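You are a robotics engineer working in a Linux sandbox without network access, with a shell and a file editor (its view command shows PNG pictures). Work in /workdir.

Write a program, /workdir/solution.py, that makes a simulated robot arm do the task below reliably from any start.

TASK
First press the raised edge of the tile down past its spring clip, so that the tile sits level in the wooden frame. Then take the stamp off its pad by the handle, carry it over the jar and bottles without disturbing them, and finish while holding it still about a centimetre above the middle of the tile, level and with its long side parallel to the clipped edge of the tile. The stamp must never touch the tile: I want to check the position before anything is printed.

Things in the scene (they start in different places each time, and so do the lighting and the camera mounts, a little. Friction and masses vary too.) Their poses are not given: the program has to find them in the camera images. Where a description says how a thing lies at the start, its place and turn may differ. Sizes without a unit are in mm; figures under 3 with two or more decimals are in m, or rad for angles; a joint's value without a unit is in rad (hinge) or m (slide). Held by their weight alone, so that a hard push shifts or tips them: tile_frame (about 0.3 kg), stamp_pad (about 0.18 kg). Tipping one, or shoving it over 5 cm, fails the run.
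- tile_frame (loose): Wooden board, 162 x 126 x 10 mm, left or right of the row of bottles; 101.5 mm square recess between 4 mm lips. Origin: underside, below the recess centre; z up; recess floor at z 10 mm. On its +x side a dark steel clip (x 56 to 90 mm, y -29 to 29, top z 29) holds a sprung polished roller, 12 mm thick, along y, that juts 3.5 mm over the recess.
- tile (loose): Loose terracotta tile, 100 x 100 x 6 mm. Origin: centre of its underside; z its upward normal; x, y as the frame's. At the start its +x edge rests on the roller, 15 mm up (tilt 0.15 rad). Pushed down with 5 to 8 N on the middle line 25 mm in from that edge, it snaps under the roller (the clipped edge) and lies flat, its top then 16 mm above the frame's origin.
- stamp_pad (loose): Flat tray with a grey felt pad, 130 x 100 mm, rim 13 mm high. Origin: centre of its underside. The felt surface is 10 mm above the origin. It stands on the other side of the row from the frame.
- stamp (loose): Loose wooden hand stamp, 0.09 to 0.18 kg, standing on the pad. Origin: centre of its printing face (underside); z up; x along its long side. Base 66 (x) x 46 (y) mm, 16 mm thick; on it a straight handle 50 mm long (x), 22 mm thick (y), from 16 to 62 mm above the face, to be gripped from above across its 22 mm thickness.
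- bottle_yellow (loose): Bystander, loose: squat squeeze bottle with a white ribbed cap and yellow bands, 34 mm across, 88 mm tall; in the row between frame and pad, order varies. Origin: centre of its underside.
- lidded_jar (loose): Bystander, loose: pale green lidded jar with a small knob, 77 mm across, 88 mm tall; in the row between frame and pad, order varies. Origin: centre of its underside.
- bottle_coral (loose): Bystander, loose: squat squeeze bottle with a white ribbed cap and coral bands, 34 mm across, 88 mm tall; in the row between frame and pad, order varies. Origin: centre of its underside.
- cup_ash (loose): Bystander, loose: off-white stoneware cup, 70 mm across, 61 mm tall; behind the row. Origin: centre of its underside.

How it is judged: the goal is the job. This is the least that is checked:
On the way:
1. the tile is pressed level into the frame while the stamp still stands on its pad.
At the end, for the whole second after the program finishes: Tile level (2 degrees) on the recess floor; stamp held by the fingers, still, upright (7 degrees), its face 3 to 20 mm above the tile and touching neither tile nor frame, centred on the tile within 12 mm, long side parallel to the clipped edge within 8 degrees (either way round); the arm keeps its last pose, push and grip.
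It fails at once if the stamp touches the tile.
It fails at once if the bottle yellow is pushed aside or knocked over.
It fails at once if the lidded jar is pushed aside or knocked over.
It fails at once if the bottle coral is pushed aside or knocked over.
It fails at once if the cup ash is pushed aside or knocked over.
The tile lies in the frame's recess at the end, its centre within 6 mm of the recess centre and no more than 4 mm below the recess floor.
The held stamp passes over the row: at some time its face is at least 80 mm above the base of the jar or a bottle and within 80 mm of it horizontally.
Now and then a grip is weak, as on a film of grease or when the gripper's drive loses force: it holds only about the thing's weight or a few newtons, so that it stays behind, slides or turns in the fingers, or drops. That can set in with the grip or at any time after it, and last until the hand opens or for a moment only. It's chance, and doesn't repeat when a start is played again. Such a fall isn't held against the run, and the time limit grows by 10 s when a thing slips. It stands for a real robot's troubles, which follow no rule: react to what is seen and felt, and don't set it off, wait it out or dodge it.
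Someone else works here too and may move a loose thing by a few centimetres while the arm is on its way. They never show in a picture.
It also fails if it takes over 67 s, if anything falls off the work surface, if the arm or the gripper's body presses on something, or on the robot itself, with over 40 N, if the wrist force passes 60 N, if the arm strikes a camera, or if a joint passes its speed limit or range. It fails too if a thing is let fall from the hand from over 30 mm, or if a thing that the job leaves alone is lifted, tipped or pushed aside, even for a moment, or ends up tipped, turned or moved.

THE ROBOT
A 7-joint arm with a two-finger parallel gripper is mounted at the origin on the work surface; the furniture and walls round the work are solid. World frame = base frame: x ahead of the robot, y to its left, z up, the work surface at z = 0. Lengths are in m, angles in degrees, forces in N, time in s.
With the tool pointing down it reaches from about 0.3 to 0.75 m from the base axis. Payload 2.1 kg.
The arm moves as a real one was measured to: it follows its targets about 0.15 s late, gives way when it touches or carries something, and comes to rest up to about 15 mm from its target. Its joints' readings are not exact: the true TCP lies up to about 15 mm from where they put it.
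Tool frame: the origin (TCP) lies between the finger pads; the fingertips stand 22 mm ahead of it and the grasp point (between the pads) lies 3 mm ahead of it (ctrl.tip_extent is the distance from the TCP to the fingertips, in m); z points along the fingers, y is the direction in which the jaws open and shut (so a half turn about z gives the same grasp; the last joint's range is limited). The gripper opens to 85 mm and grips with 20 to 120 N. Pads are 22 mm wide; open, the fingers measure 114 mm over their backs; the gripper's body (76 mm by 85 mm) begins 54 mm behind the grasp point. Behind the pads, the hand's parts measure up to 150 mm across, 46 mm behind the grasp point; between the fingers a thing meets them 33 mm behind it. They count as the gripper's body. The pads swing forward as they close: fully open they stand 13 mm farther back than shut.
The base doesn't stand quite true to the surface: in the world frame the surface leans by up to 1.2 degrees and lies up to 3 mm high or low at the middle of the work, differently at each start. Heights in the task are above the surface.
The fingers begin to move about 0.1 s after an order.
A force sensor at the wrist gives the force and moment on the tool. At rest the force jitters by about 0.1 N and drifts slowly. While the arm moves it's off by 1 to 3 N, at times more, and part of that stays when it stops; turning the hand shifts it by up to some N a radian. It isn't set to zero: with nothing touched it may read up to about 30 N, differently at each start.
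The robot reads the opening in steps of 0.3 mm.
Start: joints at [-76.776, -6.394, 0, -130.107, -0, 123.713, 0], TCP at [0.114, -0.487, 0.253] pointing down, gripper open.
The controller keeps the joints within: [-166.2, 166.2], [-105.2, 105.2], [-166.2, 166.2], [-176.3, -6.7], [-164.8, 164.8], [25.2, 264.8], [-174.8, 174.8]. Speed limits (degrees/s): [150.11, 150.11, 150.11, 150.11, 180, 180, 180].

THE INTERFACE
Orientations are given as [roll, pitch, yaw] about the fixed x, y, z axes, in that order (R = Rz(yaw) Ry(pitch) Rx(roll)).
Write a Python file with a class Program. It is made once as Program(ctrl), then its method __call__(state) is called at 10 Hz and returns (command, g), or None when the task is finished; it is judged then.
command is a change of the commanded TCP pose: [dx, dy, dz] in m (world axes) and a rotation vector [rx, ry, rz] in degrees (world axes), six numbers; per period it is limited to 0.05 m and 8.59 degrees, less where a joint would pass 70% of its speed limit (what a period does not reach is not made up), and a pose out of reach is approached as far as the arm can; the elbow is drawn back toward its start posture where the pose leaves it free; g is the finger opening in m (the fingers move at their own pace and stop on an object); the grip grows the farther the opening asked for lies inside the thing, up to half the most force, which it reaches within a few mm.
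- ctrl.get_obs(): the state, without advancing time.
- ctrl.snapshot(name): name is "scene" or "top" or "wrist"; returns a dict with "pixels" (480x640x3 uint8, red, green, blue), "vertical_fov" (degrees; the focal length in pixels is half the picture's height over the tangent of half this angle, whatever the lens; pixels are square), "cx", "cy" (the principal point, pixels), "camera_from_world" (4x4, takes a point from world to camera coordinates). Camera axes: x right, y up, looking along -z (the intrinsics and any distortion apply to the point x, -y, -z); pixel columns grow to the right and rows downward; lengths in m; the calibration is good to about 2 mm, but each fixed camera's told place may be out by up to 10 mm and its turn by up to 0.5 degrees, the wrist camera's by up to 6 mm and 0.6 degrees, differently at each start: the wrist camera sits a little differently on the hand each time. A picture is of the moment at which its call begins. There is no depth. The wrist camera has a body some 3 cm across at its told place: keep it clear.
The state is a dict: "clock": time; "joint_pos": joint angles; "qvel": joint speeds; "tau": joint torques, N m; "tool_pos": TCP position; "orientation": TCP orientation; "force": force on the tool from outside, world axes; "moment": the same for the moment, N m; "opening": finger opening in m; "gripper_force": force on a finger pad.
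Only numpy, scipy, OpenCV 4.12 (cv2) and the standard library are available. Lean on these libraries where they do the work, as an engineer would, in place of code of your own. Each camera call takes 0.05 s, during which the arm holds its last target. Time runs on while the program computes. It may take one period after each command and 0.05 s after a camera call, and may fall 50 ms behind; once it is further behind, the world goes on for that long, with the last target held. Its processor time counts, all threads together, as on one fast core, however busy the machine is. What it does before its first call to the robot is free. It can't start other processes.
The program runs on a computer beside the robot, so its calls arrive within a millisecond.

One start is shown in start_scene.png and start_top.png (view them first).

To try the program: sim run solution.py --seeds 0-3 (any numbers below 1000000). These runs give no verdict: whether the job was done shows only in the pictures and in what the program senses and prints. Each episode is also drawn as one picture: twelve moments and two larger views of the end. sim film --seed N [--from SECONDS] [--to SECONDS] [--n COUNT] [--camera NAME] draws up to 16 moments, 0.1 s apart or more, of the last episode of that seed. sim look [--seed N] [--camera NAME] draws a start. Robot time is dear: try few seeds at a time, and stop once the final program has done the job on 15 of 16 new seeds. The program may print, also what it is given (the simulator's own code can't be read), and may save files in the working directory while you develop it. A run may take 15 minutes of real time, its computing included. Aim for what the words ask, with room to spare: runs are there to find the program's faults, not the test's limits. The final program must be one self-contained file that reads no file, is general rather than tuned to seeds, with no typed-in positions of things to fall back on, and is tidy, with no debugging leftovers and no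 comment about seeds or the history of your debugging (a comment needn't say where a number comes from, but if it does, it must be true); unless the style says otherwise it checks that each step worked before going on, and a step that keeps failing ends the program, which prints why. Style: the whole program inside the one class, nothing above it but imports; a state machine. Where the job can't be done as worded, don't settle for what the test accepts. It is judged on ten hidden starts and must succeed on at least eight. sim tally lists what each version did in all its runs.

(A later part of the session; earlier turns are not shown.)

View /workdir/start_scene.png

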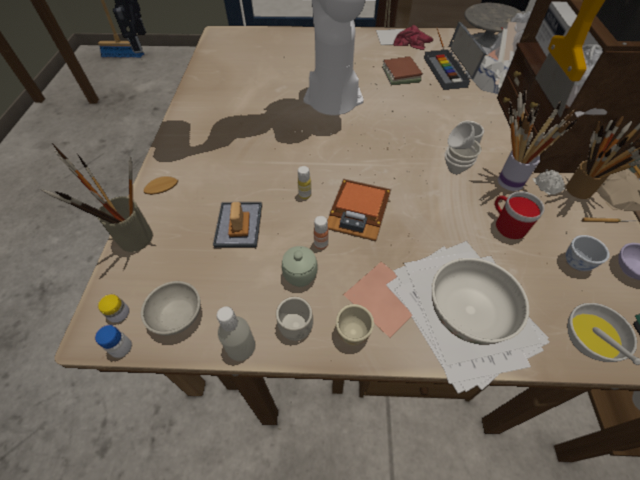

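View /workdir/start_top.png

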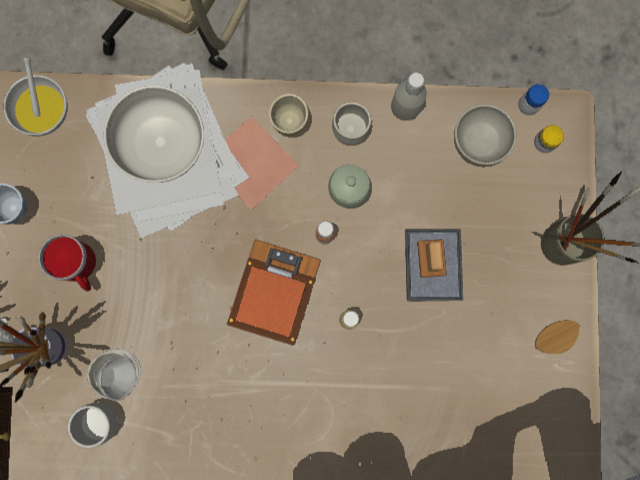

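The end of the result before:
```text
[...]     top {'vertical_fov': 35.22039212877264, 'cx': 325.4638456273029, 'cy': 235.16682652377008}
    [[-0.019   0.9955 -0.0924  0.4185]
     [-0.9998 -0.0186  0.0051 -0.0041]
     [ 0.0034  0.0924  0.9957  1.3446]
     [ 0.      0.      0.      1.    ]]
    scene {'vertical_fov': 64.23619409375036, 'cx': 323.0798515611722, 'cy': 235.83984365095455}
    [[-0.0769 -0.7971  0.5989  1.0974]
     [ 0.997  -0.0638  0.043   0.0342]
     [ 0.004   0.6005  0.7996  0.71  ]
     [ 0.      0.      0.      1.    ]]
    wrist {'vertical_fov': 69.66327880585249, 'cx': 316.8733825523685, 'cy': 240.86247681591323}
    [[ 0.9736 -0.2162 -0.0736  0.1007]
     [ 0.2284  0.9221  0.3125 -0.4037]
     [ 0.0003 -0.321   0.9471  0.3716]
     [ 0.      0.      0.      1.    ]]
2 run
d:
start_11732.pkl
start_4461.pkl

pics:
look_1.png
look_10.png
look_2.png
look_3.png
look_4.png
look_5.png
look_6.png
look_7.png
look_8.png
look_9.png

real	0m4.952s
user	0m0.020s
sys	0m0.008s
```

```bash
cd /workdir; for s in $(seq 7 30); do sim look --seed $s --camera top >/dev/null; done; python3 -c "
import cv2,numpy as np
I=[cv2.imread(f'pics/look_{i}.png')[150:400,120:560] for i in range(11,35)]
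cv2.imwrite('m1.png',np.vstack([np.hstack(I[i:i+4]) for i in range(0,24,4)]))
a=cv2.imread('start_top.png')[210:360,210:480]
cv2.imwrite('m2.png',cv2.resize(a,None,fx=5,fy=5,interpolation=cv2.INTER_CUBIC))"
```

View /workdir/m1.png

View /workdir/m2.png

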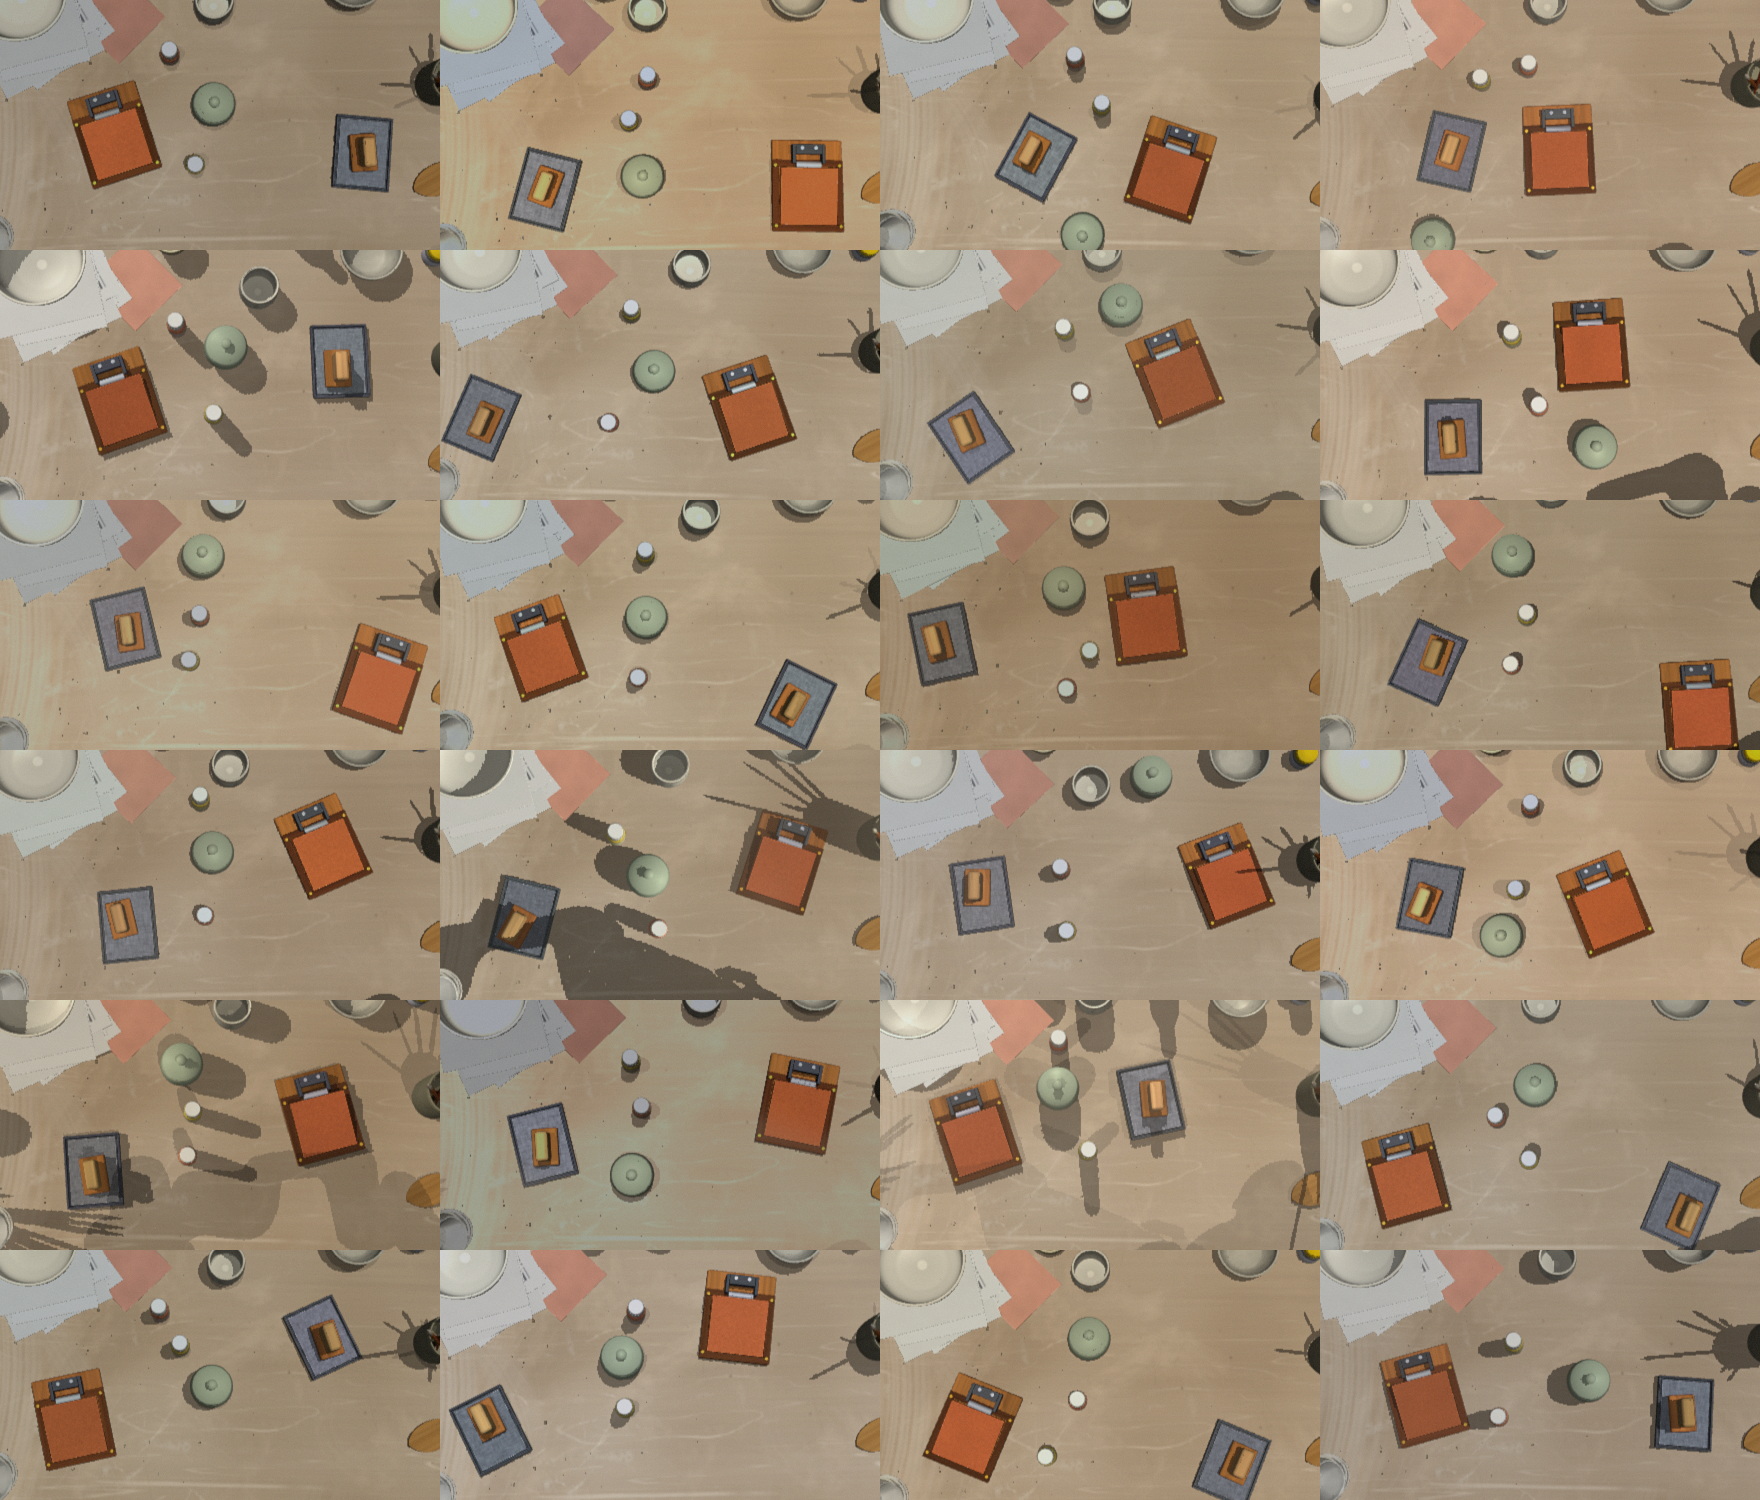

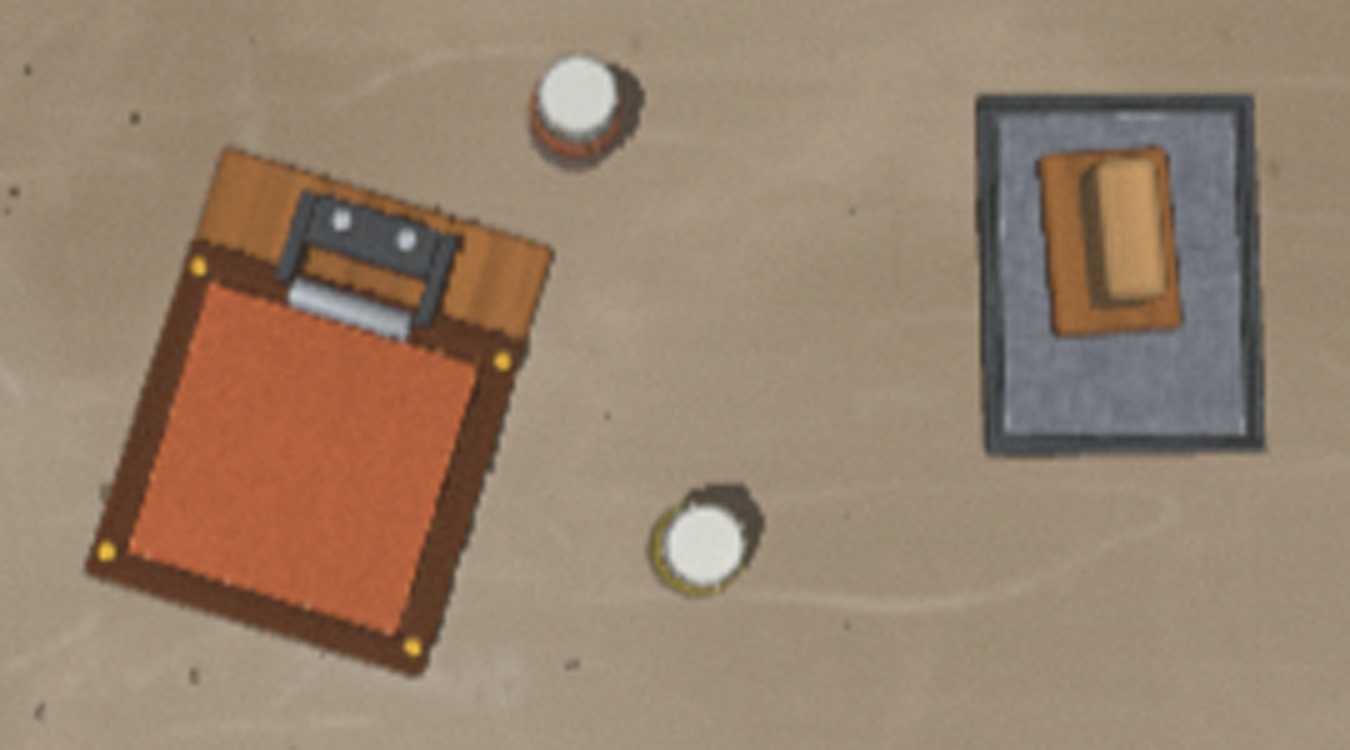

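```bash
cd /workdir; cat > probe1.py <<'E'
import numpy as np, pickle
from scipy.spatial.transform import Rotation as Rot
class Program:
    def __init__(s,c):
        s.c=c; s.gen=s.run(); s.g=0.085; s.log=[]; s.pics=[]
    def __call__(s,st):
        s.st=st
        try: r=next(s.gen)
        except StopIteration:
            pickle.dump((s.log,s.pics),open('d/p1.pkl','wb')); return None
        s.log.append((st,s.p.copy(),s.R.as_euler('xyz',degrees=True),s.g)); return r
    def send(s,p,R):
        d=np.r_[p-s.p,(R*s.R.inv()).as_rotvec(degrees=True)]; s.p=np.array(p); s.R=R; return d,s.g
    def move(s,p,yaw,T,settle=8):
        p=np.array(p);p0=s.p.copy();R0=s.R;w=(Rot.from_euler('xyz',[180,0,yaw],degrees=True)*R0.inv()).as_rotvec();n=int(T*10)
        for i in range(1,n+1):
            u=i/n;u=u*u*(3-2*u); yield s.send(p0+u*(p-p0),Rot.from_rotvec(w*u)*R0)
        for i in range(settle): yield s.send(s.p,s.R)
    def snap(s,tag):
        s.pics.append((tag,s.c.get_obs(),{n:s.c.snapshot(n) for n in('wrist','top','scene')}))
        print(tag,s.st['clock'],s.p.round(4),((s.st['tool_pos']-s.p)*1e3).round(1),s.st['orientation'].round(2),s.st['force'].round(1))
    def run(s):
        s.p=s.st['tool_pos'].copy(); s.R=Rot.from_euler('xyz',s.st['orientation'],degrees=True)
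        t=s.c.snapshot('top'); T=np.linalg.inv(t['camera_from_world']); f=240/np.tan(np.radians(t['vertical_fov']/2))
        def bp(u,v,z):
            d=T[:3,:3]@[(u-t['cx'])/f,-(v-t['cy'])/f,-1]; return T[:3,3]+d*(z-T[2,3])/d[2]
        F=bp(270.5,302,.022); S=bp(432,258,.026); print(F,S)
        fy=-16; ex=np.array([np.cos(np.radians(fy)),np.sin(np.radians(fy)),0])
        s.g=0.055
        yield from s.move([S[0],S[1],.17],4,2.5); s.snap('stamp_hi')
        s.g=0
        yield from s.move([F[0],F[1],.17],fy+90,2.0); s.snap('frame_hi')
        P=F+.02*ex
        yield from s.move([P[0],P[1],.085],fy+90,1.2); s.snap('frame_lo')
        f0=s.st['force'][2]
        while s.st['force'][2]-f0<16 and s.p[2]>0.0:
            yield s.send(s.p-[0,0,.0015],s.R)
        for i in range(5): yield s.send(s.p,s.R)
        s.snap('pressed')
        yield from s.move([P[0],P[1],.085],fy+90,1.0); s.snap('frame_lo2')
        s.g=.06
        yield from s.move([P[0],P[1],.17],fy+90,1.0,0)
        yield from s.move([S[0],S[1],.17],4,2.0,0)
        yield from s.move([S[0],S[1],.115],4,1.0); s.snap('stamp_lo')
        f0=s.st['force'][2]
        while s.st['force'][2]-f0<8 and s.st['tool_pos'][2]>0.065:
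            yield s.send(s.p-[0,0,.003],s.R)
        for i in range(5): yield s.send(s.p,s.R)
        s.snap('around'); s.g=0.0
        for i in range(12): yield s.send(s.p,s.R)
        s.snap('gripped')
        yield from s.move([S[0],S[1],.18],4,1.5); s.snap('lifted')
        yield from s.move([F[0],F[1],.18],fy+90,2.5); s.snap('over')
        yield from s.move([F[0],F[1],.12],fy+90,1); s.snap('over2')
        yield from s.move([F[0],F[1],.09],fy+90,1); s.snap('over3')
        for ax in (2,0,1):
          for sg in (1,-1):
            for i in range(12): yield s.send(s.p+sg*.001*np.eye(3)[ax],s.R)
            for i in range(5): yield s.send(s.p,s.R)
E
time sim run probe1.py --seeds 0; python3 -c "
import pickle,cv2,numpy as np
log,pics=pickle.load(open('d/p1.pkl','rb'))
I=[p[2]['wrist']['pixels'][...,::-1] for p in pics]
cv2.imwrite('m1.png',np.vstack([np.hstack(I[i:i+3]) for i in range(0,12,3)]))
"; python3 -c "import matplotlib"
```

View /workdir/m1.png

```text
seed 0: ran (46.25 s)
  peaks (forces smoothed over 0.04 s; joint_speed as a share of its limit): {'wrist_N': 19.49, 'joint_speed': 0.18}
  printed:
    [0.46158672 0.09761062 0.022     ] [ 0.5384822  -0.18656849  0.026     ]
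    stamp_hi 3.35 [ 0.5385 -0.1866  0.17  ] [-1.5  0.4 -1.4] [-179.98   -0.35    3.16] [ 0.1  3.4 -8. ]
    frame_hi 6.3 [0.4616 0.0976 0.17  ] [ 0.6 -0.3 -2. ] [-178.66    0.63   73.4 ] [ 0.7  1.3 -8.3]
    frame_lo 8.45 [0.4808 0.0921 0.085 ] [-5.1 -0.1  0. ] [-178.98   -0.24   73.65] [ 0.6  1.4 -7.8]
    pressed 14.0 [0.4808 0.0921 0.0115] [-6.2 -1.  16.9] [-179.13    0.2    73.77] [-4.9  0.4 10.4]
    frame_lo2 15.95 [0.4808 0.0921 0.085 ] [ 5.4 -0.2 -3. ] [179.22  -0.21  73.83] [ 0.9  1.4 -8.2]
    stamp_lo 20.9 [ 0.5385 -0.1866  0.115 ] [-2.9 -0.4 -0.6] [-179.79    0.73    5.3 ] [ 0.2  3.5 -8.1]
    around 23.45 [ 0.5385 -0.1866  0.058 ] [-1.9  0.7  0.2] [-179.32    0.53    5.  ] [-0.   3.7 -8. ]
    gripped 24.8 [ 0.5385 -0.1866  0.058 ] [-1.7  1.1  0.2] [-179.17    0.46    4.9 ] [ 0.3  3.7 -8.1]
    lifted 27.25 [ 0.5385 -0.1866  0.18  ] [ 4.7  0.2 -3.2] [-179.75   -1.6     4.99] [ 0.3  3.3 -8.5]
    over 30.7 [0.4616 0.0976 0.18  ] [ 0.8 -0.5 -2.1] [-178.68    0.73   73.32] [ 0.9  1.3 -8.1]
    over2 32.65 [0.4616 0.0976 0.12  ] [-2.6  0.7 -0.2] [-1.7868e+02 -9.0000e-02  7.3240e+01] [ 0.8  1.2 -7.9]
    over3 34.6 [0.4616 0.0976 0.09  ] [-2.8  0.9  0.7] [-1.7868e+02 -1.7000e-01  7.3200e+01] [ 0.7  1.2 -7.9]
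seed 0 drawn, picture: /workdir/pics/film_3_0.png
1 run

real	0m50.669s
user	0m0.016s
sys	0m0.012s
Traceback (most recent call last):
  File "<string>", line 1, in <module>
    import matplotlib
ModuleNotFoundError: No module named 'matplotlib'
```

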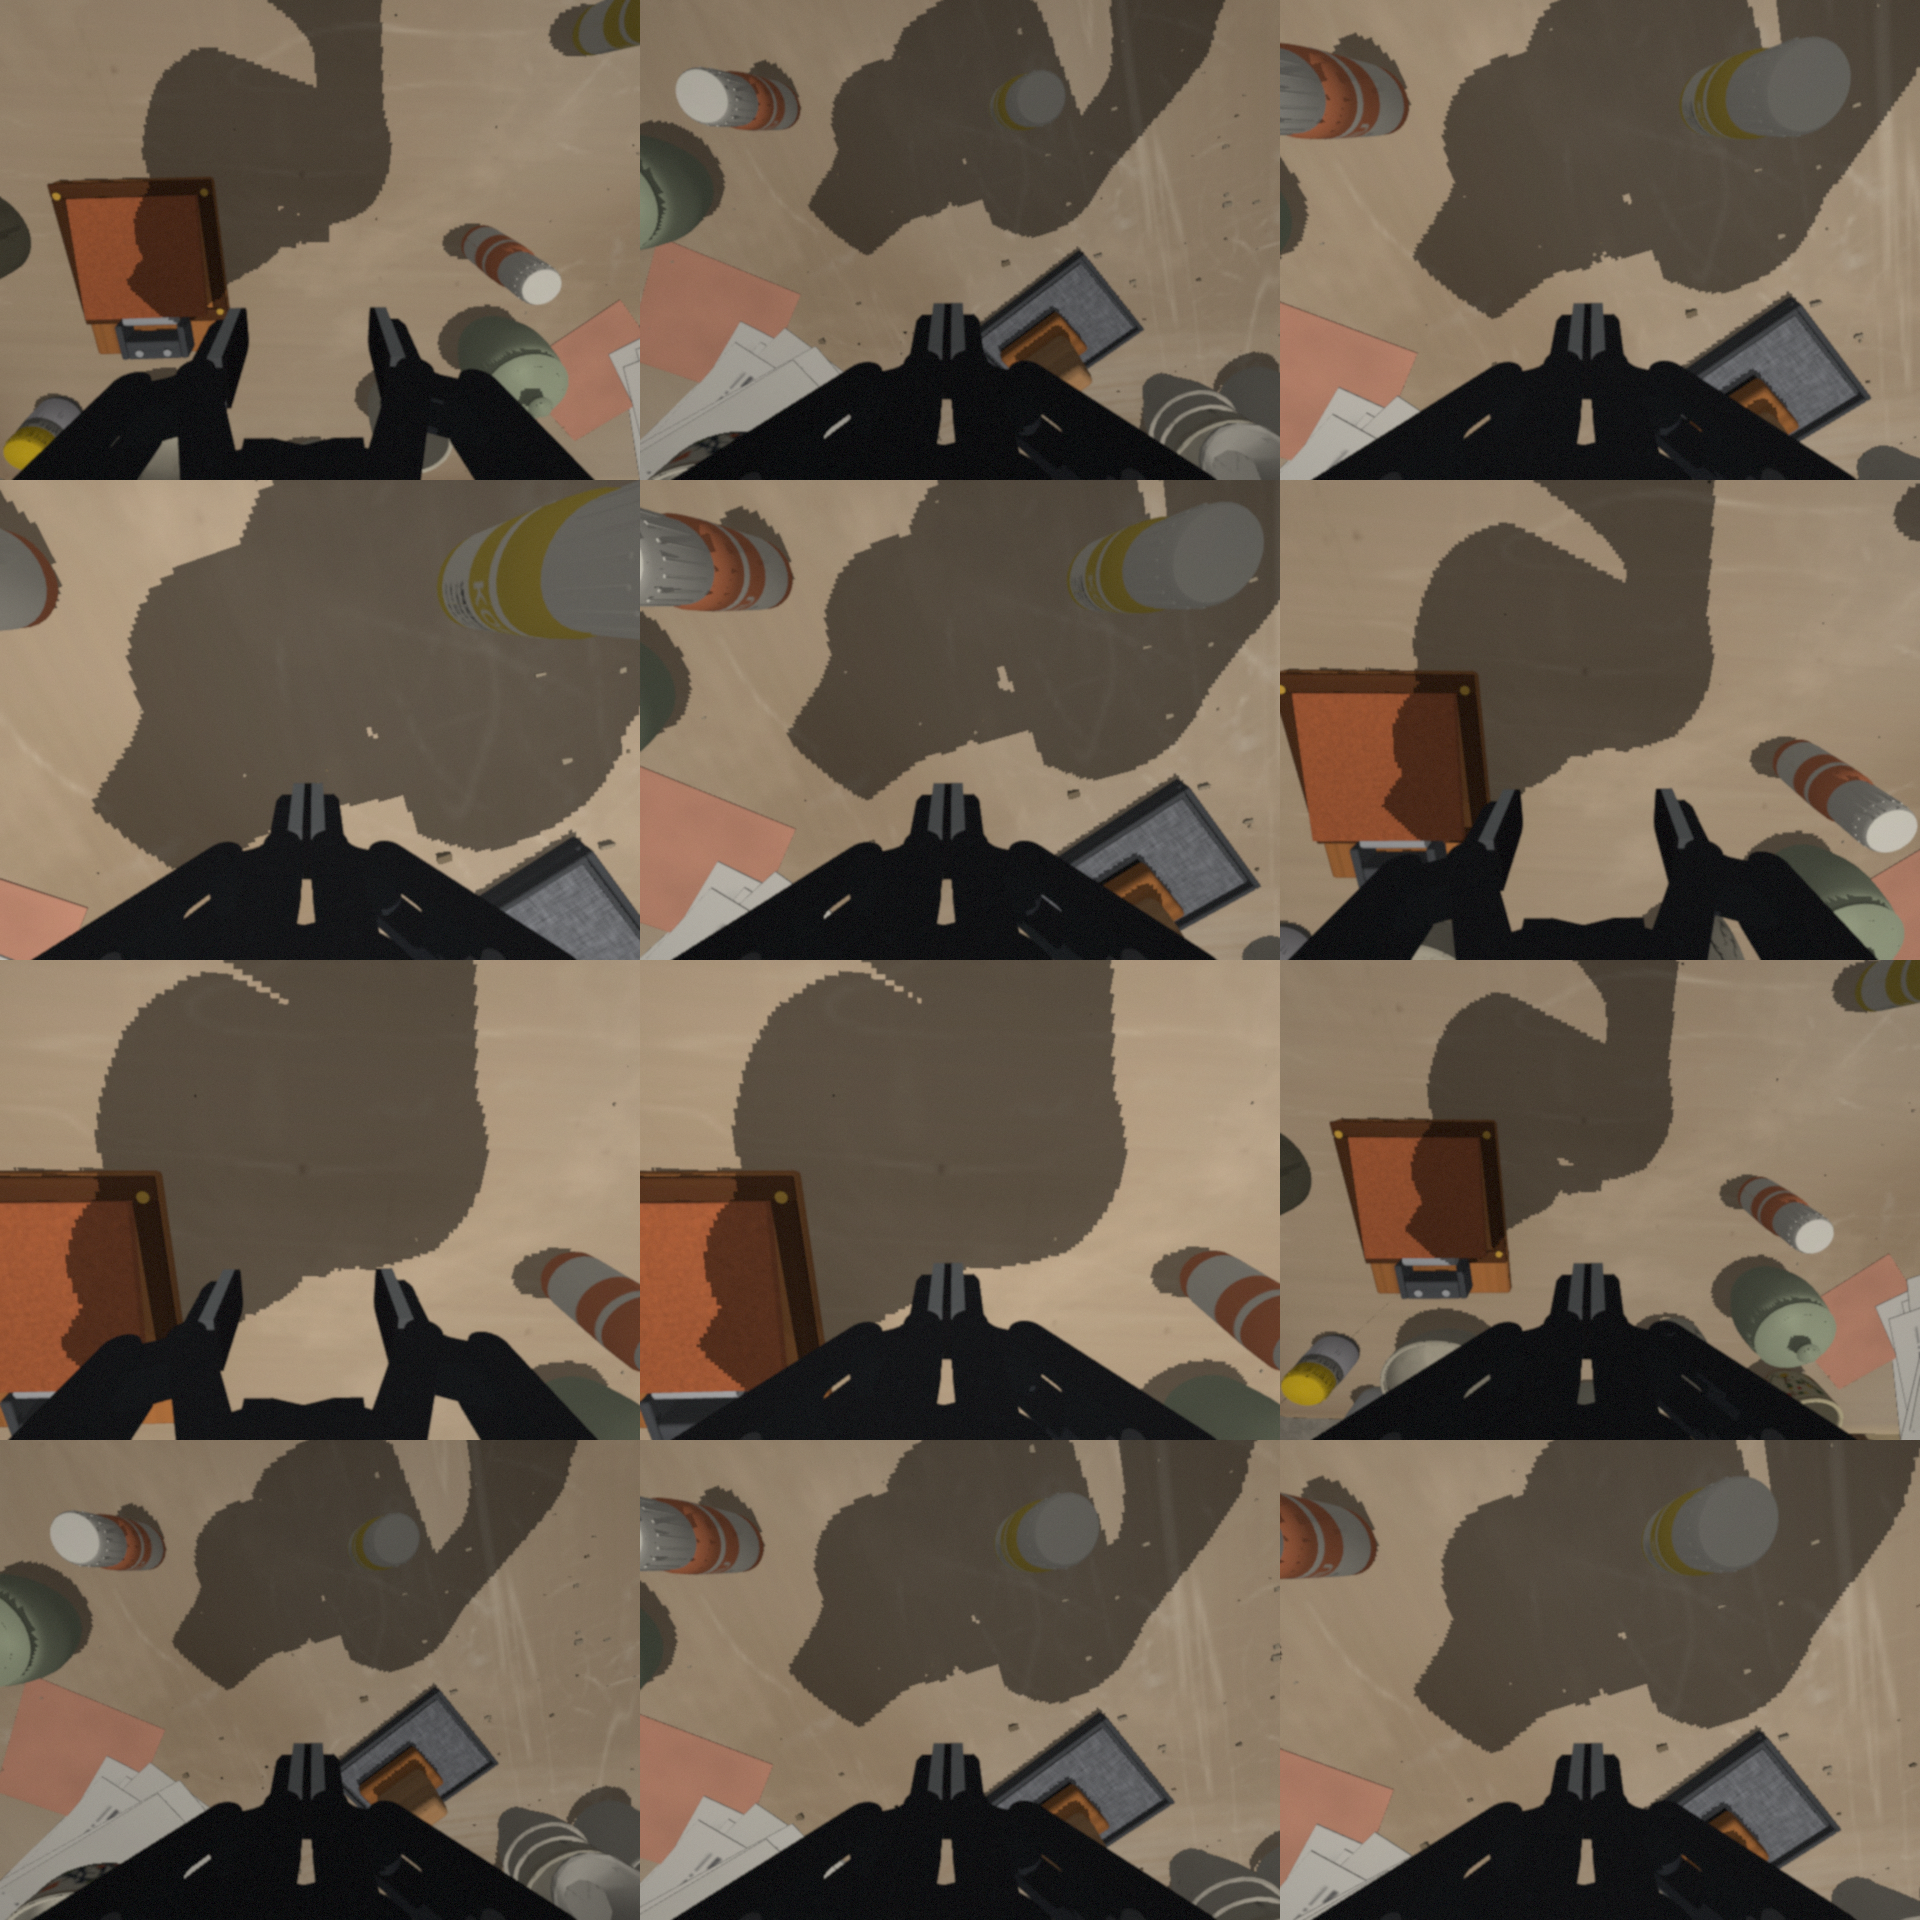

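```bash
cd /workdir; python3 -c "
import pickle,cv2,numpy as np
np.set_printoptions(precision=1,suppress=True,linewidth=200)
log,pics=pickle.load(open('d/p1.pkl','rb'))
for i,(st,p,e,g) in enumerate(log):
    t=st['clock']
    if (4<t<12 and i%3==0) or 12<t<16 or 23.3<t<25 or (t>34.5 and i%2==0): print('%.2f'%t,p*1e3,st['tool_pos']*1e3,st['orientation'],st['force'],'%.1f %.1f'%(st['opening']*1e3,st['gripper_force']))
for tag,st,S in pics[:4]:
    from scipy.spatial.transform import Rotation as Rot
    T=np.eye(4);T[:3,:3]=Rot.from_euler('xyz',st['orientation'],degrees=True).as_matrix();T[:3,3]=st['tool_pos']
    print((np.linalg.inv(S['wrist']['camera_from_world']@T))*1000)
a=pics[2][2]['wrist']['pixels'][280:400,250:370,::-1]; b=pics[5][2]['wrist']['pixels'][280:400,180:440,::-1]
cv2.imwrite('m2.png',cv2.resize(np.hstack([a,b]),None,fx=4,fy=4,interpolation=cv2.INTER_CUBIC))
cv2.imwrite('m1.png',np.vstack([np.hstack([pics[i][2][n]['pixels'][...,::-1] for n in ('top','scene')]) for i in (3,6)]))
"
```

View /workdir/m1.png

View /workdir/m2.png

```text
4.10 [ 516.8 -106.5  170. ] [ 535.8 -151.5  164.2] [-179.8    0.6   11.6] [ 0.7  2.1 -8.4] 0.0 0.0
4.40 [500.  -44.5 170. ] [519.3 -95.6 166.1] [-179.2    1.3   24.2] [-0.8  3.  -8. ] 0.0 0.0
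4.70 [483.3  17.5 170. ] [500.5 -31.1 166.5] [-178.8    1.2   39.4] [-0.3  0.8 -7.8] 0.0 0.0
5.00 [469.6  68.1 170. ] [482.6  29.8 167. ] [-178.7    1.    54.4] [ 1.2  1.1 -8.1] 0.0 0.0
5.30 [462.1  95.6 170. ] [468.7  76.  167.6] [-178.7    0.8   66.4] [ 1.2  1.3 -8.6] 0.0 0.0
5.60 [461.6  97.6 170. ] [462.2  97.9 167.7] [-178.7    0.8   72.6] [ 0.4  1.9 -7.9] 0.0 0.0
5.90 [461.6  97.6 170. ] [462.4  96.4 167.8] [-178.7    0.7   73.3] [ 0.9  1.  -8.1] 0.0 0.0
6.20 [461.6  97.6 170. ] [462.2  97.3 167.9] [-178.7    0.7   73.4] [ 0.8  1.5 -8.2] 0.0 0.0
6.65 [464.6  96.7 156.7] [462.1  97.3 167.7] [-178.7    0.6   73.4] [ 1.   1.4 -8.2] 0.0 0.0
6.95 [471.2  94.9 127.5] [461.1  96.  156.4] [-178.9    0.2   73.2] [ 0.3  1.3 -7.2] 0.0 0.0
7.25 [477.8  93.   98.3] [466.4  94.3 124.3] [-178.8   -0.3   73.2] [ 0.5  1.6 -8.8] 0.0 0.0
7.55 [480.8  92.1  85. ] [470.7  92.3  95.1] [-178.8   -0.4   73.5] [ 1.1  1.5 -8.5] 0.0 0.0
7.85 [480.8  92.1  85. ] [474.7  92.3  84.7] [-178.8   -0.4   73.6] [ 0.9  1.3 -8.3] 0.0 0.0
8.15 [480.8  92.1  85. ] [475.7  92.4  85.2] [-178.9   -0.4   73.6] [ 0.7  1.4 -8. ] 0.0 0.0
8.45 [480.8  92.1  83.5] [475.7  92.   85. ] [-179.    -0.2   73.6] [ 0.6  1.4 -7.8] 0.0 0.0
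8.90 [480.8  92.1  79. ] [475.6  91.7  84.6] [-179.    -0.1   73.7] [ 0.6  1.2 -8. ] 0.0 0.0
9.20 [480.8  92.1  74.5] [475.4  91.7  79.9] [-178.9   -0.1   73.7] [ 0.8  1.  -8.1] 0.0 0.0
9.50 [480.8  92.1  70. ] [475.5  91.6  75.3] [-179.    -0.1   73.7] [ 0.6  1.3 -8.2] 0.0 0.0
9.80 [480.8  92.1  65.5] [475.5  91.5  70.9] [-179.    -0.    73.7] [ 0.8  1.3 -8. ] 0.0 0.0
10.10 [480.8  92.1  61. ] [475.4  91.5  66.3] [-179.    -0.    73.7] [ 0.9  1.4 -7.9] 0.0 0.0
10.40 [480.8  92.1  56.5] [475.4  91.4  61.9] [-179.     0.    73.7] [ 0.6  1.5 -7.9] 0.0 0.0
10.70 [480.8  92.1  52. ] [475.2  91.3  57.4] [-179.     0.    73.7] [ 1.2  1.2 -7.7] 0.0 0.0
11.00 [480.8  92.1  47.5] [475.1  91.3  52.9] [-179.     0.    73.7] [ 1.   1.3 -8.4] 0.0 0.0
11.30 [480.8  92.1  43. ] [474.9  91.2  48.5] [-179.     0.1   73.7] [ 0.4  1.  -7.9] 0.0 0.0
11.60 [480.8  92.1  38.5] [474.7  91.1  44. ] [-179.1    0.1   73.7] [ 0.6  1.3 -7.9] 0.0 0.0
11.90 [480.8  92.1  34. ] [474.6  91.1  39.6] [-179.1    0.1   73.7] [ 1.2  1.1 -8.2] 0.0 0.0
12.10 [480.8  92.1  31. ] [474.6  91.1  36.6] [-179.1    0.1   73.7] [ 0.8  1.2 -8.2] 0.0 0.0
12.20 [480.8  92.1  29.5] [474.6  91.1  35.1] [-179.1    0.1   73.7] [ 0.9  1.1 -7.8] 0.0 0.0
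12.30 [480.8  92.1  28. ] [474.6  91.1  33.6] [-179.1    0.1   73.7] [ 0.5  1.6 -8.2] 0.0 0.0
12.40 [480.8  92.1  26.5] [474.6  91.1  32.1] [-179.1    0.1   73.7] [ 0.3  1.5 -8.1] 0.0 0.0
12.50 [480.8  92.1  25. ] [474.6  91.1  30.7] [-179.1    0.1   73.7] [ 1.   1.6 -8. ] 0.0 0.0
12.60 [480.8  92.1  23.5] [474.6  91.1  29.2] [-179.1    0.1   73.7] [ 1.1  1.6 -7.8] 0.0 0.0
12.70 [480.8  92.1  22. ] [474.8  91.1  28.7] [-179.1    0.1   73.7] [-3.3  0.5 -0.9] -0.0 3.5
12.80 [480.8  92.1  20.5] [474.8  91.1  28.7] [-179.1    0.1   73.7] [-3.3  0.6 -0. ] -0.0 4.0
12.90 [480.8  92.1  19. ] [474.8  91.1  28.7] [-179.1    0.1   73.7] [-3.3  0.7  0.1] -0.0 4.0
13.00 [480.8  92.1  17.5] [474.7  91.1  28.7] [-179.1    0.1   73.7] [-3.3  0.5  1. ] -0.0 4.6
13.10 [480.8  92.1  16. ] [474.7  91.1  28.6] [-179.1    0.1   73.7] [-3.5  0.6  2.4] -0.0 5.3
13.20 [480.8  92.1  14.5] [474.7  91.1  28.6] [-179.1    0.1   73.7] [-3.7  0.6  4.2] -0.0 6.0
13.30 [480.8  92.1  13. ] [474.7  91.1  28.5] [-179.1    0.1   73.7] [-4.   0.3  5.4] -0.0 6.8
13.40 [480.8  92.1  11.5] [474.7  91.1  28.5] [-179.1    0.2   73.7] [-4.4  0.4  7.1] -0.0 7.6
13.50 [480.8  92.1  11.5] [474.6  91.1  28.5] [-179.1    0.2   73.7] [-4.6  0.4  8.6] -0.0 8.3
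13.60 [480.8  92.1  11.5] [474.6  91.1  28.5] [-179.1    0.2   73.8] [-4.9  0.3  9.8] -0.0 8.9
13.70 [480.8  92.1  11.5] [474.6  91.1  28.5] [-179.1    0.2   73.8] [-4.8  0.4 10. ] -0.0 9.0
13.80 [480.8  92.1  11.5] [474.6  91.1  28.5] [-179.1    0.2   73.8] [-5.   0.3 10.2] -0.0 9.1
13.90 [480.8  92.1  11.5] [474.6  91.1  28.4] [-179.1    0.2   73.8] [-4.9  0.3 10.3] -0.0 9.1
14.00 [480.8  92.1  13.6] [474.6  91.1  28.4] [-179.1    0.2   73.8] [-4.9  0.4 10.4] -0.0 9.2
14.25 [480.8  92.1  19.1] [474.6  91.1  28.4] [-179.1    0.2   73.8] [-5.   0.4 10.7] -0.0 9.3
14.35 [480.8  92.1  27.4] [474.6  91.1  28.4] [-179.1    0.2   73.8] [-5.   0.3 10.7] -0.0 9.3
14.45 [480.8  92.1  37.4] [474.7  91.1  28.6] [-179.1    0.2   73.8] [-4.5  0.5  5.6] -0.0 6.8
14.55 [480.8  92.1  48.2] [474.8  91.1  28.8] [-179.2    0.2   73.8] [-3.4  0.8 -2.6] -0.0 2.7
14.65 [480.8  92.1  59.1] [476.7  91.4  30. ] [-179.4    0.1   73.8] [ 0.2  1.  -8.8] -0.0 0.0
14.75 [480.8  92.1  69.1] [482.2  92.1  35.5] [180.   -0.2  73.7] [ 0.7  1.  -8.8] 0.0 0.0
14.85 [480.8  92.1  77.4] [486.8  92.6  45.1] [179.2  -0.5  73.7] [ 0.4  1.4 -9.3] 0.0 0.0
14.95 [480.8  92.1  82.9] [488.4  92.8  56.8] [179.   -0.6  73.8] [ 0.4  1.  -8.5] 0.0 0.0
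15.05 [480.8  92.1  85. ] [488.9  92.7  68.4] [179.   -0.5  73.8] [ 0.4  0.8 -7.3] 0.0 0.0
15.15 [480.8  92.1  85. ] [488.8  92.6  77.4] [179.   -0.4  73.8] [ 0.2  1.8 -7.8] 0.0 0.0
15.25 [480.8  92.1  85. ] [488.4  92.5  82.3] [179.   -0.4  73.8] [ 1.   1.6 -7.8] 0.0 0.0
15.35 [480.8  92.1  85. ] [487.7  92.3  83. ] [179.1  -0.3  73.8] [ 1.2  1.1 -8.4] 0.0 0.0
15.45 [480.8  92.1  85. ] [486.6  92.1  82.3] [179.2  -0.3  73.8] [ 1.   1.5 -8.3] 0.0 0.0
15.55 [480.8  92.1  85. ] [486.2  91.9  82. ] [179.2  -0.2  73.8] [ 0.6  1.  -8.5] 0.0 0.0
15.65 [480.8  92.1  85. ] [486.2  91.9  82. ] [179.2  -0.2  73.8] [ 1.   1.1 -8.3] 0.0 0.0
15.75 [480.8  92.1  85. ] [486.2  91.9  82. ] [179.2  -0.2  73.8] [ 1.   1.2 -8.3] 0.0 0.0
15.85 [480.8  92.1  85. ] [486.2  91.9  82. ] [179.2  -0.2  73.8] [ 0.8  1.3 -8.3] 0.0 0.0
15.95 [480.8  92.1  87.4] [486.2  91.9  82. ] [179.2  -0.2  73.8] [ 0.9  1.4 -8.2] 0.0 0.0
23.35 [ 538.5 -186.6   58. ] [ 536.6 -185.9   58.2] [-179.3    0.5    5. ] [ 0.2  3.8 -8. ] 60.0 0.0
23.45 [ 538.5 -186.6   58. ] [ 536.6 -185.9   58.2] [-179.3    0.5    5. ] [-0.   3.7 -8. ] 60.0 0.0
23.70 [ 538.5 -186.6   58. ] [ 536.6 -185.8   58.2] [-179.3    0.5    5. ] [ 0.1  3.5 -7.9] 60.0 0.0
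23.80 [ 538.5 -186.6   58. ] [ 536.7 -185.7   58.2] [-179.3    0.5    5. ] [ 0.2  3.6 -8.1] 46.8 0.0
23.90 [ 538.5 -186.6   58. ] [ 536.7 -185.6   58.2] [-179.2    0.5    5. ] [ 0.2  3.7 -8.2] 31.9 0.0
24.00 [ 538.5 -186.6   58. ] [ 536.7 -185.6   58.2] [-179.2    0.5    4.9] [-0.   3.5 -8.2] 16.6 0.0
24.10 [ 538.5 -186.6   58. ] [ 536.7 -185.5   58.2] [-179.2    0.5    4.9] [ 0.2  3.6 -8.2] 1.7 0.0
24.20 [ 538.5 -186.6   58. ] [ 536.8 -185.5   58.2] [-179.2    0.5    4.9] [ 0.3  3.5 -8.1] 0.0 0.0
24.30 [ 538.5 -186.6   58. ] [ 536.8 -185.5   58.2] [-179.2    0.5    4.9] [ 0.3  3.4 -8.1] 0.0 0.0
24.40 [ 538.5 -186.6   58. ] [ 536.8 -185.4   58.2] [-179.2    0.5    4.9] [ 0.2  3.5 -8.2] 0.0 0.0
24.50 [ 538.5 -186.6   58. ] [ 536.8 -185.4   58.2] [-179.2    0.5    4.9] [ 0.2  3.4 -8.2] 0.0 0.0
24.60 [ 538.5 -186.6   58. ] [ 536.8 -185.4   58.2] [-179.2    0.5    4.9] [ 0.3  3.5 -8.1] 0.0 0.0
24.70 [ 538.5 -186.6   58. ] [ 536.8 -185.4   58.2] [-179.2    0.5    4.9] [ 0.2  3.5 -8.3] 0.0 0.0
24.80 [ 538.5 -186.6   59.6] [ 536.8 -185.4   58.2] [-179.2    0.5    4.9] [ 0.3  3.7 -8.1] 0.0 0.0
34.85 [461.6  97.6  92. ] [458.8  98.5  90.7] [-178.7   -0.2   73.2] [ 0.9  1.3 -7.9] 0.0 0.0
35.05 [461.6  97.6  94. ] [458.8  98.4  90.7] [-178.7   -0.1   73.2] [ 0.8  1.2 -8. ] 0.0 0.0
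35.25 [461.6  97.6  96. ] [458.8  98.4  90.7] [-178.7   -0.1   73.2] [ 0.7  1.2 -7.7] 0.0 0.0
35.45 [461.6  97.6  98. ] [459.2  98.5  91.4] [-178.8   -0.2   73.2] [ 0.5  1.1 -8.1] 0.0 0.0
35.65 [461.6  97.6 100. ] [460.3  98.7  93.5] [-179.    -0.3   73.2] [ 0.8  1.4 -8.3] 0.0 0.0
35.85 [461.6  97.6 102. ] [461.3  98.8  95.5] [-179.3   -0.4   73.2] [ 0.4  1.5 -8.2] 0.0 0.0
36.05 [461.6  97.6 102. ] [462.2  99.   97.3] [-179.4   -0.4   73.2] [ 0.9  1.3 -7.9] 0.0 0.0
36.25 [461.6  97.6 102. ] [462.6  99.1  98.1] [-179.5   -0.5   73.2] [ 1.   1.4 -8.1] 0.0 0.0
36.45 [461.6  97.6 101. ] [462.6  99.   98.1] [-179.5   -0.5   73.2] [ 0.9  1.3 -8.1] 0.0 0.0
36.65 [461.6  97.6  99. ] [462.6  99.   98.1] [-179.6   -0.5   73.2] [ 0.8  1.4 -8.3] 0.0 0.0
36.85 [461.6  97.6  97. ] [462.6  99.   98.1] [-179.6   -0.5   73.2] [ 0.7  1.4 -8.1] 0.0 0.0
37.05 [461.6  97.6  95. ] [462.3  98.9  97.9] [-179.5   -0.4   73.2] [ 1.   1.1 -8.2] 0.0 0.0
37.25 [461.6  97.6  93. ] [461.   98.6  96.8] [-179.4   -0.4   73.2] [ 0.8  1.  -7.9] 0.0 0.0
37.45 [461.6  97.6  91. ] [460.1  98.4  95. ] [-179.2   -0.3   73.2] [ 0.9  1.2 -8.2] 0.0 0.0
37.65 [461.6  97.6  90. ] [459.1  98.1  93. ] [-179.    -0.1   73.2] [ 0.6  1.1 -7.8] 0.0 0.0
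37.85 [461.6  97.6  90. ] [458.3  98.   91.4] [-178.8   -0.    73.2] [ 0.6  1.2 -7.9] 0.0 0.0
38.05 [461.6  97.6  90. ] [458.3  97.9  91.3] [-178.8   -0.    73.2] [ 0.7  1.2 -8. ] 0.0 0.0
38.25 [463.6  97.6  90. ] [458.3  97.9  91.3] [-178.8   -0.    73.2] [ 0.7  1.3 -8.1] 0.0 0.0
38.45 [465.6  97.6  90. ] [458.7  97.7  91.4] [-178.9   -0.1   73.2] [ 0.9  1.4 -8. ] 0.0 0.0
38.65 [467.6  97.6  90. ] [459.3  97.4  91.6] [-179.    -0.1   73.2] [ 0.7  1.5 -8.3] 0.0 0.0
38.85 [469.6  97.6  90. ] [460.8  97.4  91.8] [-179.1   -0.2   73.1] [ 0.7  1.2 -8.2] 0.0 0.0
39.05 [471.6  97.6  90. ] [463.1  97.5  91.8] [-179.2   -0.2   73.1] [ 0.7  1.5 -8. ] 0.0 0.0
39.25 [473.6  97.6  90. ] [465.3  97.6  91.6] [-179.2   -0.2   73. ] [ 0.3  1.5 -8.2] 0.0 0.0
39.45 [473.6  97.6  90. ] [467.5  97.7  91.5] [-179.3   -0.3   73. ] [ 0.4  1.2 -7.8] 0.0 0.0
39.65 [473.6  97.6  90. ] [468.4  97.7  91.2] [-179.3   -0.3   73. ] [ 0.6  1.6 -8.1] 0.0 0.0
39.85 [472.6  97.6  90. ] [468.3  97.8  91.1] [-179.3   -0.3   73. ] [ 0.7  1.4 -8. ] 0.0 0.0
40.05 [470.6  97.6  90. ] [468.3  97.8  91.1] [-179.3   -0.3   73. ] [ 0.5  1.6 -8. ] 0.0 0.0
40.25 [468.6  97.6  90. ] [468.3  98.2  91.1] [-179.3   -0.3   73. ] [ 0.6  1.3 -8. ] 0.0 0.0
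40.45 [466.6  97.6  90. ] [468.1  98.6  91.1] [-179.3   -0.3   73.1] [ 0.7  1.5 -8.1] 0.0 0.0
40.65 [464.6  97.6  90. ] [466.8  98.7  90.2] [-179.2   -0.2   73.1] [ 0.8  1.2 -7.8] 0.0 0.0
40.85 [462.6  97.6  90. ] [465.   98.7  89.1] [-179.    -0.1   73.2] [ 0.6  1.5 -8. ] 0.0 0.0
41.05 [461.6  97.6  90. ] [463.4  98.7  88.1] [-178.9   -0.    73.2] [ 0.8  1.1 -8.1] 0.0 0.0
41.25 [461.6  97.6  90. ] [462.1  98.7  87.3] [-178.7    0.    73.2] [ 0.9  1.3 -8.3] 0.0 0.0
41.45 [461.6  97.6  90. ] [462.   98.7  87.3] [-178.7    0.    73.2] [ 1.1  1.3 -8. ] 0.0 0.0
41.65 [461.6  99.6  90. ] [462.1  98.7  87.3] [-178.7    0.    73.2] [ 0.9  1.3 -8.2] 0.0 0.0
41.85 [461.6 101.6  90. ] [461.8  99.9  87.3] [-178.7    0.    73.4] [ 0.4  1.2 -8.3] 0.0 0.0
42.05 [461.6 103.6  90. ] [461.4 101.8  87.3] [-178.7    0.    73.6] [ 1.   1.2 -8.3] 0.0 0.0
42.25 [461.6 105.6  90. ] [461.  103.4  87.3] [-178.7    0.    73.8] [ 1.3  1.  -8.1] 0.0 0.0
42.45 [461.6 107.6  90. ] [460.6 105.1  87.3] [-178.7    0.    74. ] [ 0.8  1.  -8.2] 0.0 0.0
42.65 [461.6 109.6  90. ] [460.2 106.8  87.3] [-178.7    0.    74.2] [ 1.   0.9 -8.1] 0.0 0.0
42.85 [461.6 109.6  90. ] [459.9 108.5  87.3] [-178.7    0.    74.5] [ 1.   1.4 -8. ] 0.0 0.0
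43.05 [461.6 109.6  90. ] [459.7 109.1  87.3] [-178.7    0.    74.5] [ 0.9  1.2 -8.1] 0.0 0.0
43.25 [461.6 108.6  90. ] [459.7 109.1  87.3] [-178.7    0.    74.5] [ 0.8  1.1 -8.1] 0.0 0.0
43.45 [461.6 106.6  90. ] [459.7 109.   87.3] [-178.7    0.    74.5] [ 0.8  1.4 -8.2] 0.0 0.0
43.65 [461.6 104.6  90. ] [460.  107.6  87.3] [-178.7    0.    74.4] [ 0.8  1.3 -8.1] 0.0 0.0
43.85 [461.6 102.6  90. ] [460.5 105.8  87.3] [-178.8    0.1   74.1] [ 0.7  1.4 -8.1] 0.0 0.0
44.05 [461.6 100.6  90. ] [460.8 104.3  87.3] [-178.8    0.1   74. ] [ 0.7  0.9 -8.1] 0.0 0.0
44.25 [461.6  98.6  90. ] [461.2 102.6  87.3] [-178.8    0.1   73.8] [ 1.   1.4 -8.2] 0.0 0.0
44.45 [461.6  97.6  90. ] [461.5 101.   87.3] [-178.8    0.1   73.6] [ 0.5  1.9 -8.4] 0.0 0.0
44.65 [461.6  97.6  90. ] [461.8  99.7  87.3] [-178.8    0.1   73.4] [ 0.7  1.1 -8.1] 0.0 0.0
44.85 [461.6  97.6  90. ] [461.8  99.7  87.3] [-178.8    0.1   73.4] [ 0.6  1.7 -7.9] 0.0 0.0
[[    0.4  -945.5  -325.6   -84.4]
 [-1000.     -0.5     0.2    -5.7]
 [   -0.3   325.6  -945.5  -120.4]
 [    0.      0.      0.   1000. ]]
[[    0.4  -945.5  -325.6   -84.4]
 [-1000.     -0.5     0.2    -5.7]
 [   -0.3   325.6  -945.5  -120.4]
 [    0.      0.      0.   1000. ]]
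[[    0.4  -945.5  -325.6   -84.4]
 [-1000.     -0.5     0.2    -5.7]
 [   -0.3   325.6  -945.5  -120.4]
 [    0.      0.      0.   1000. ]]
[[    0.4  -945.5  -325.6   -84.4]
 [-1000.     -0.5     0.2    -5.7]
 [   -0.3   325.6  -945.5  -120.4]
 [    0.      0.      0.   1000. ]]
```

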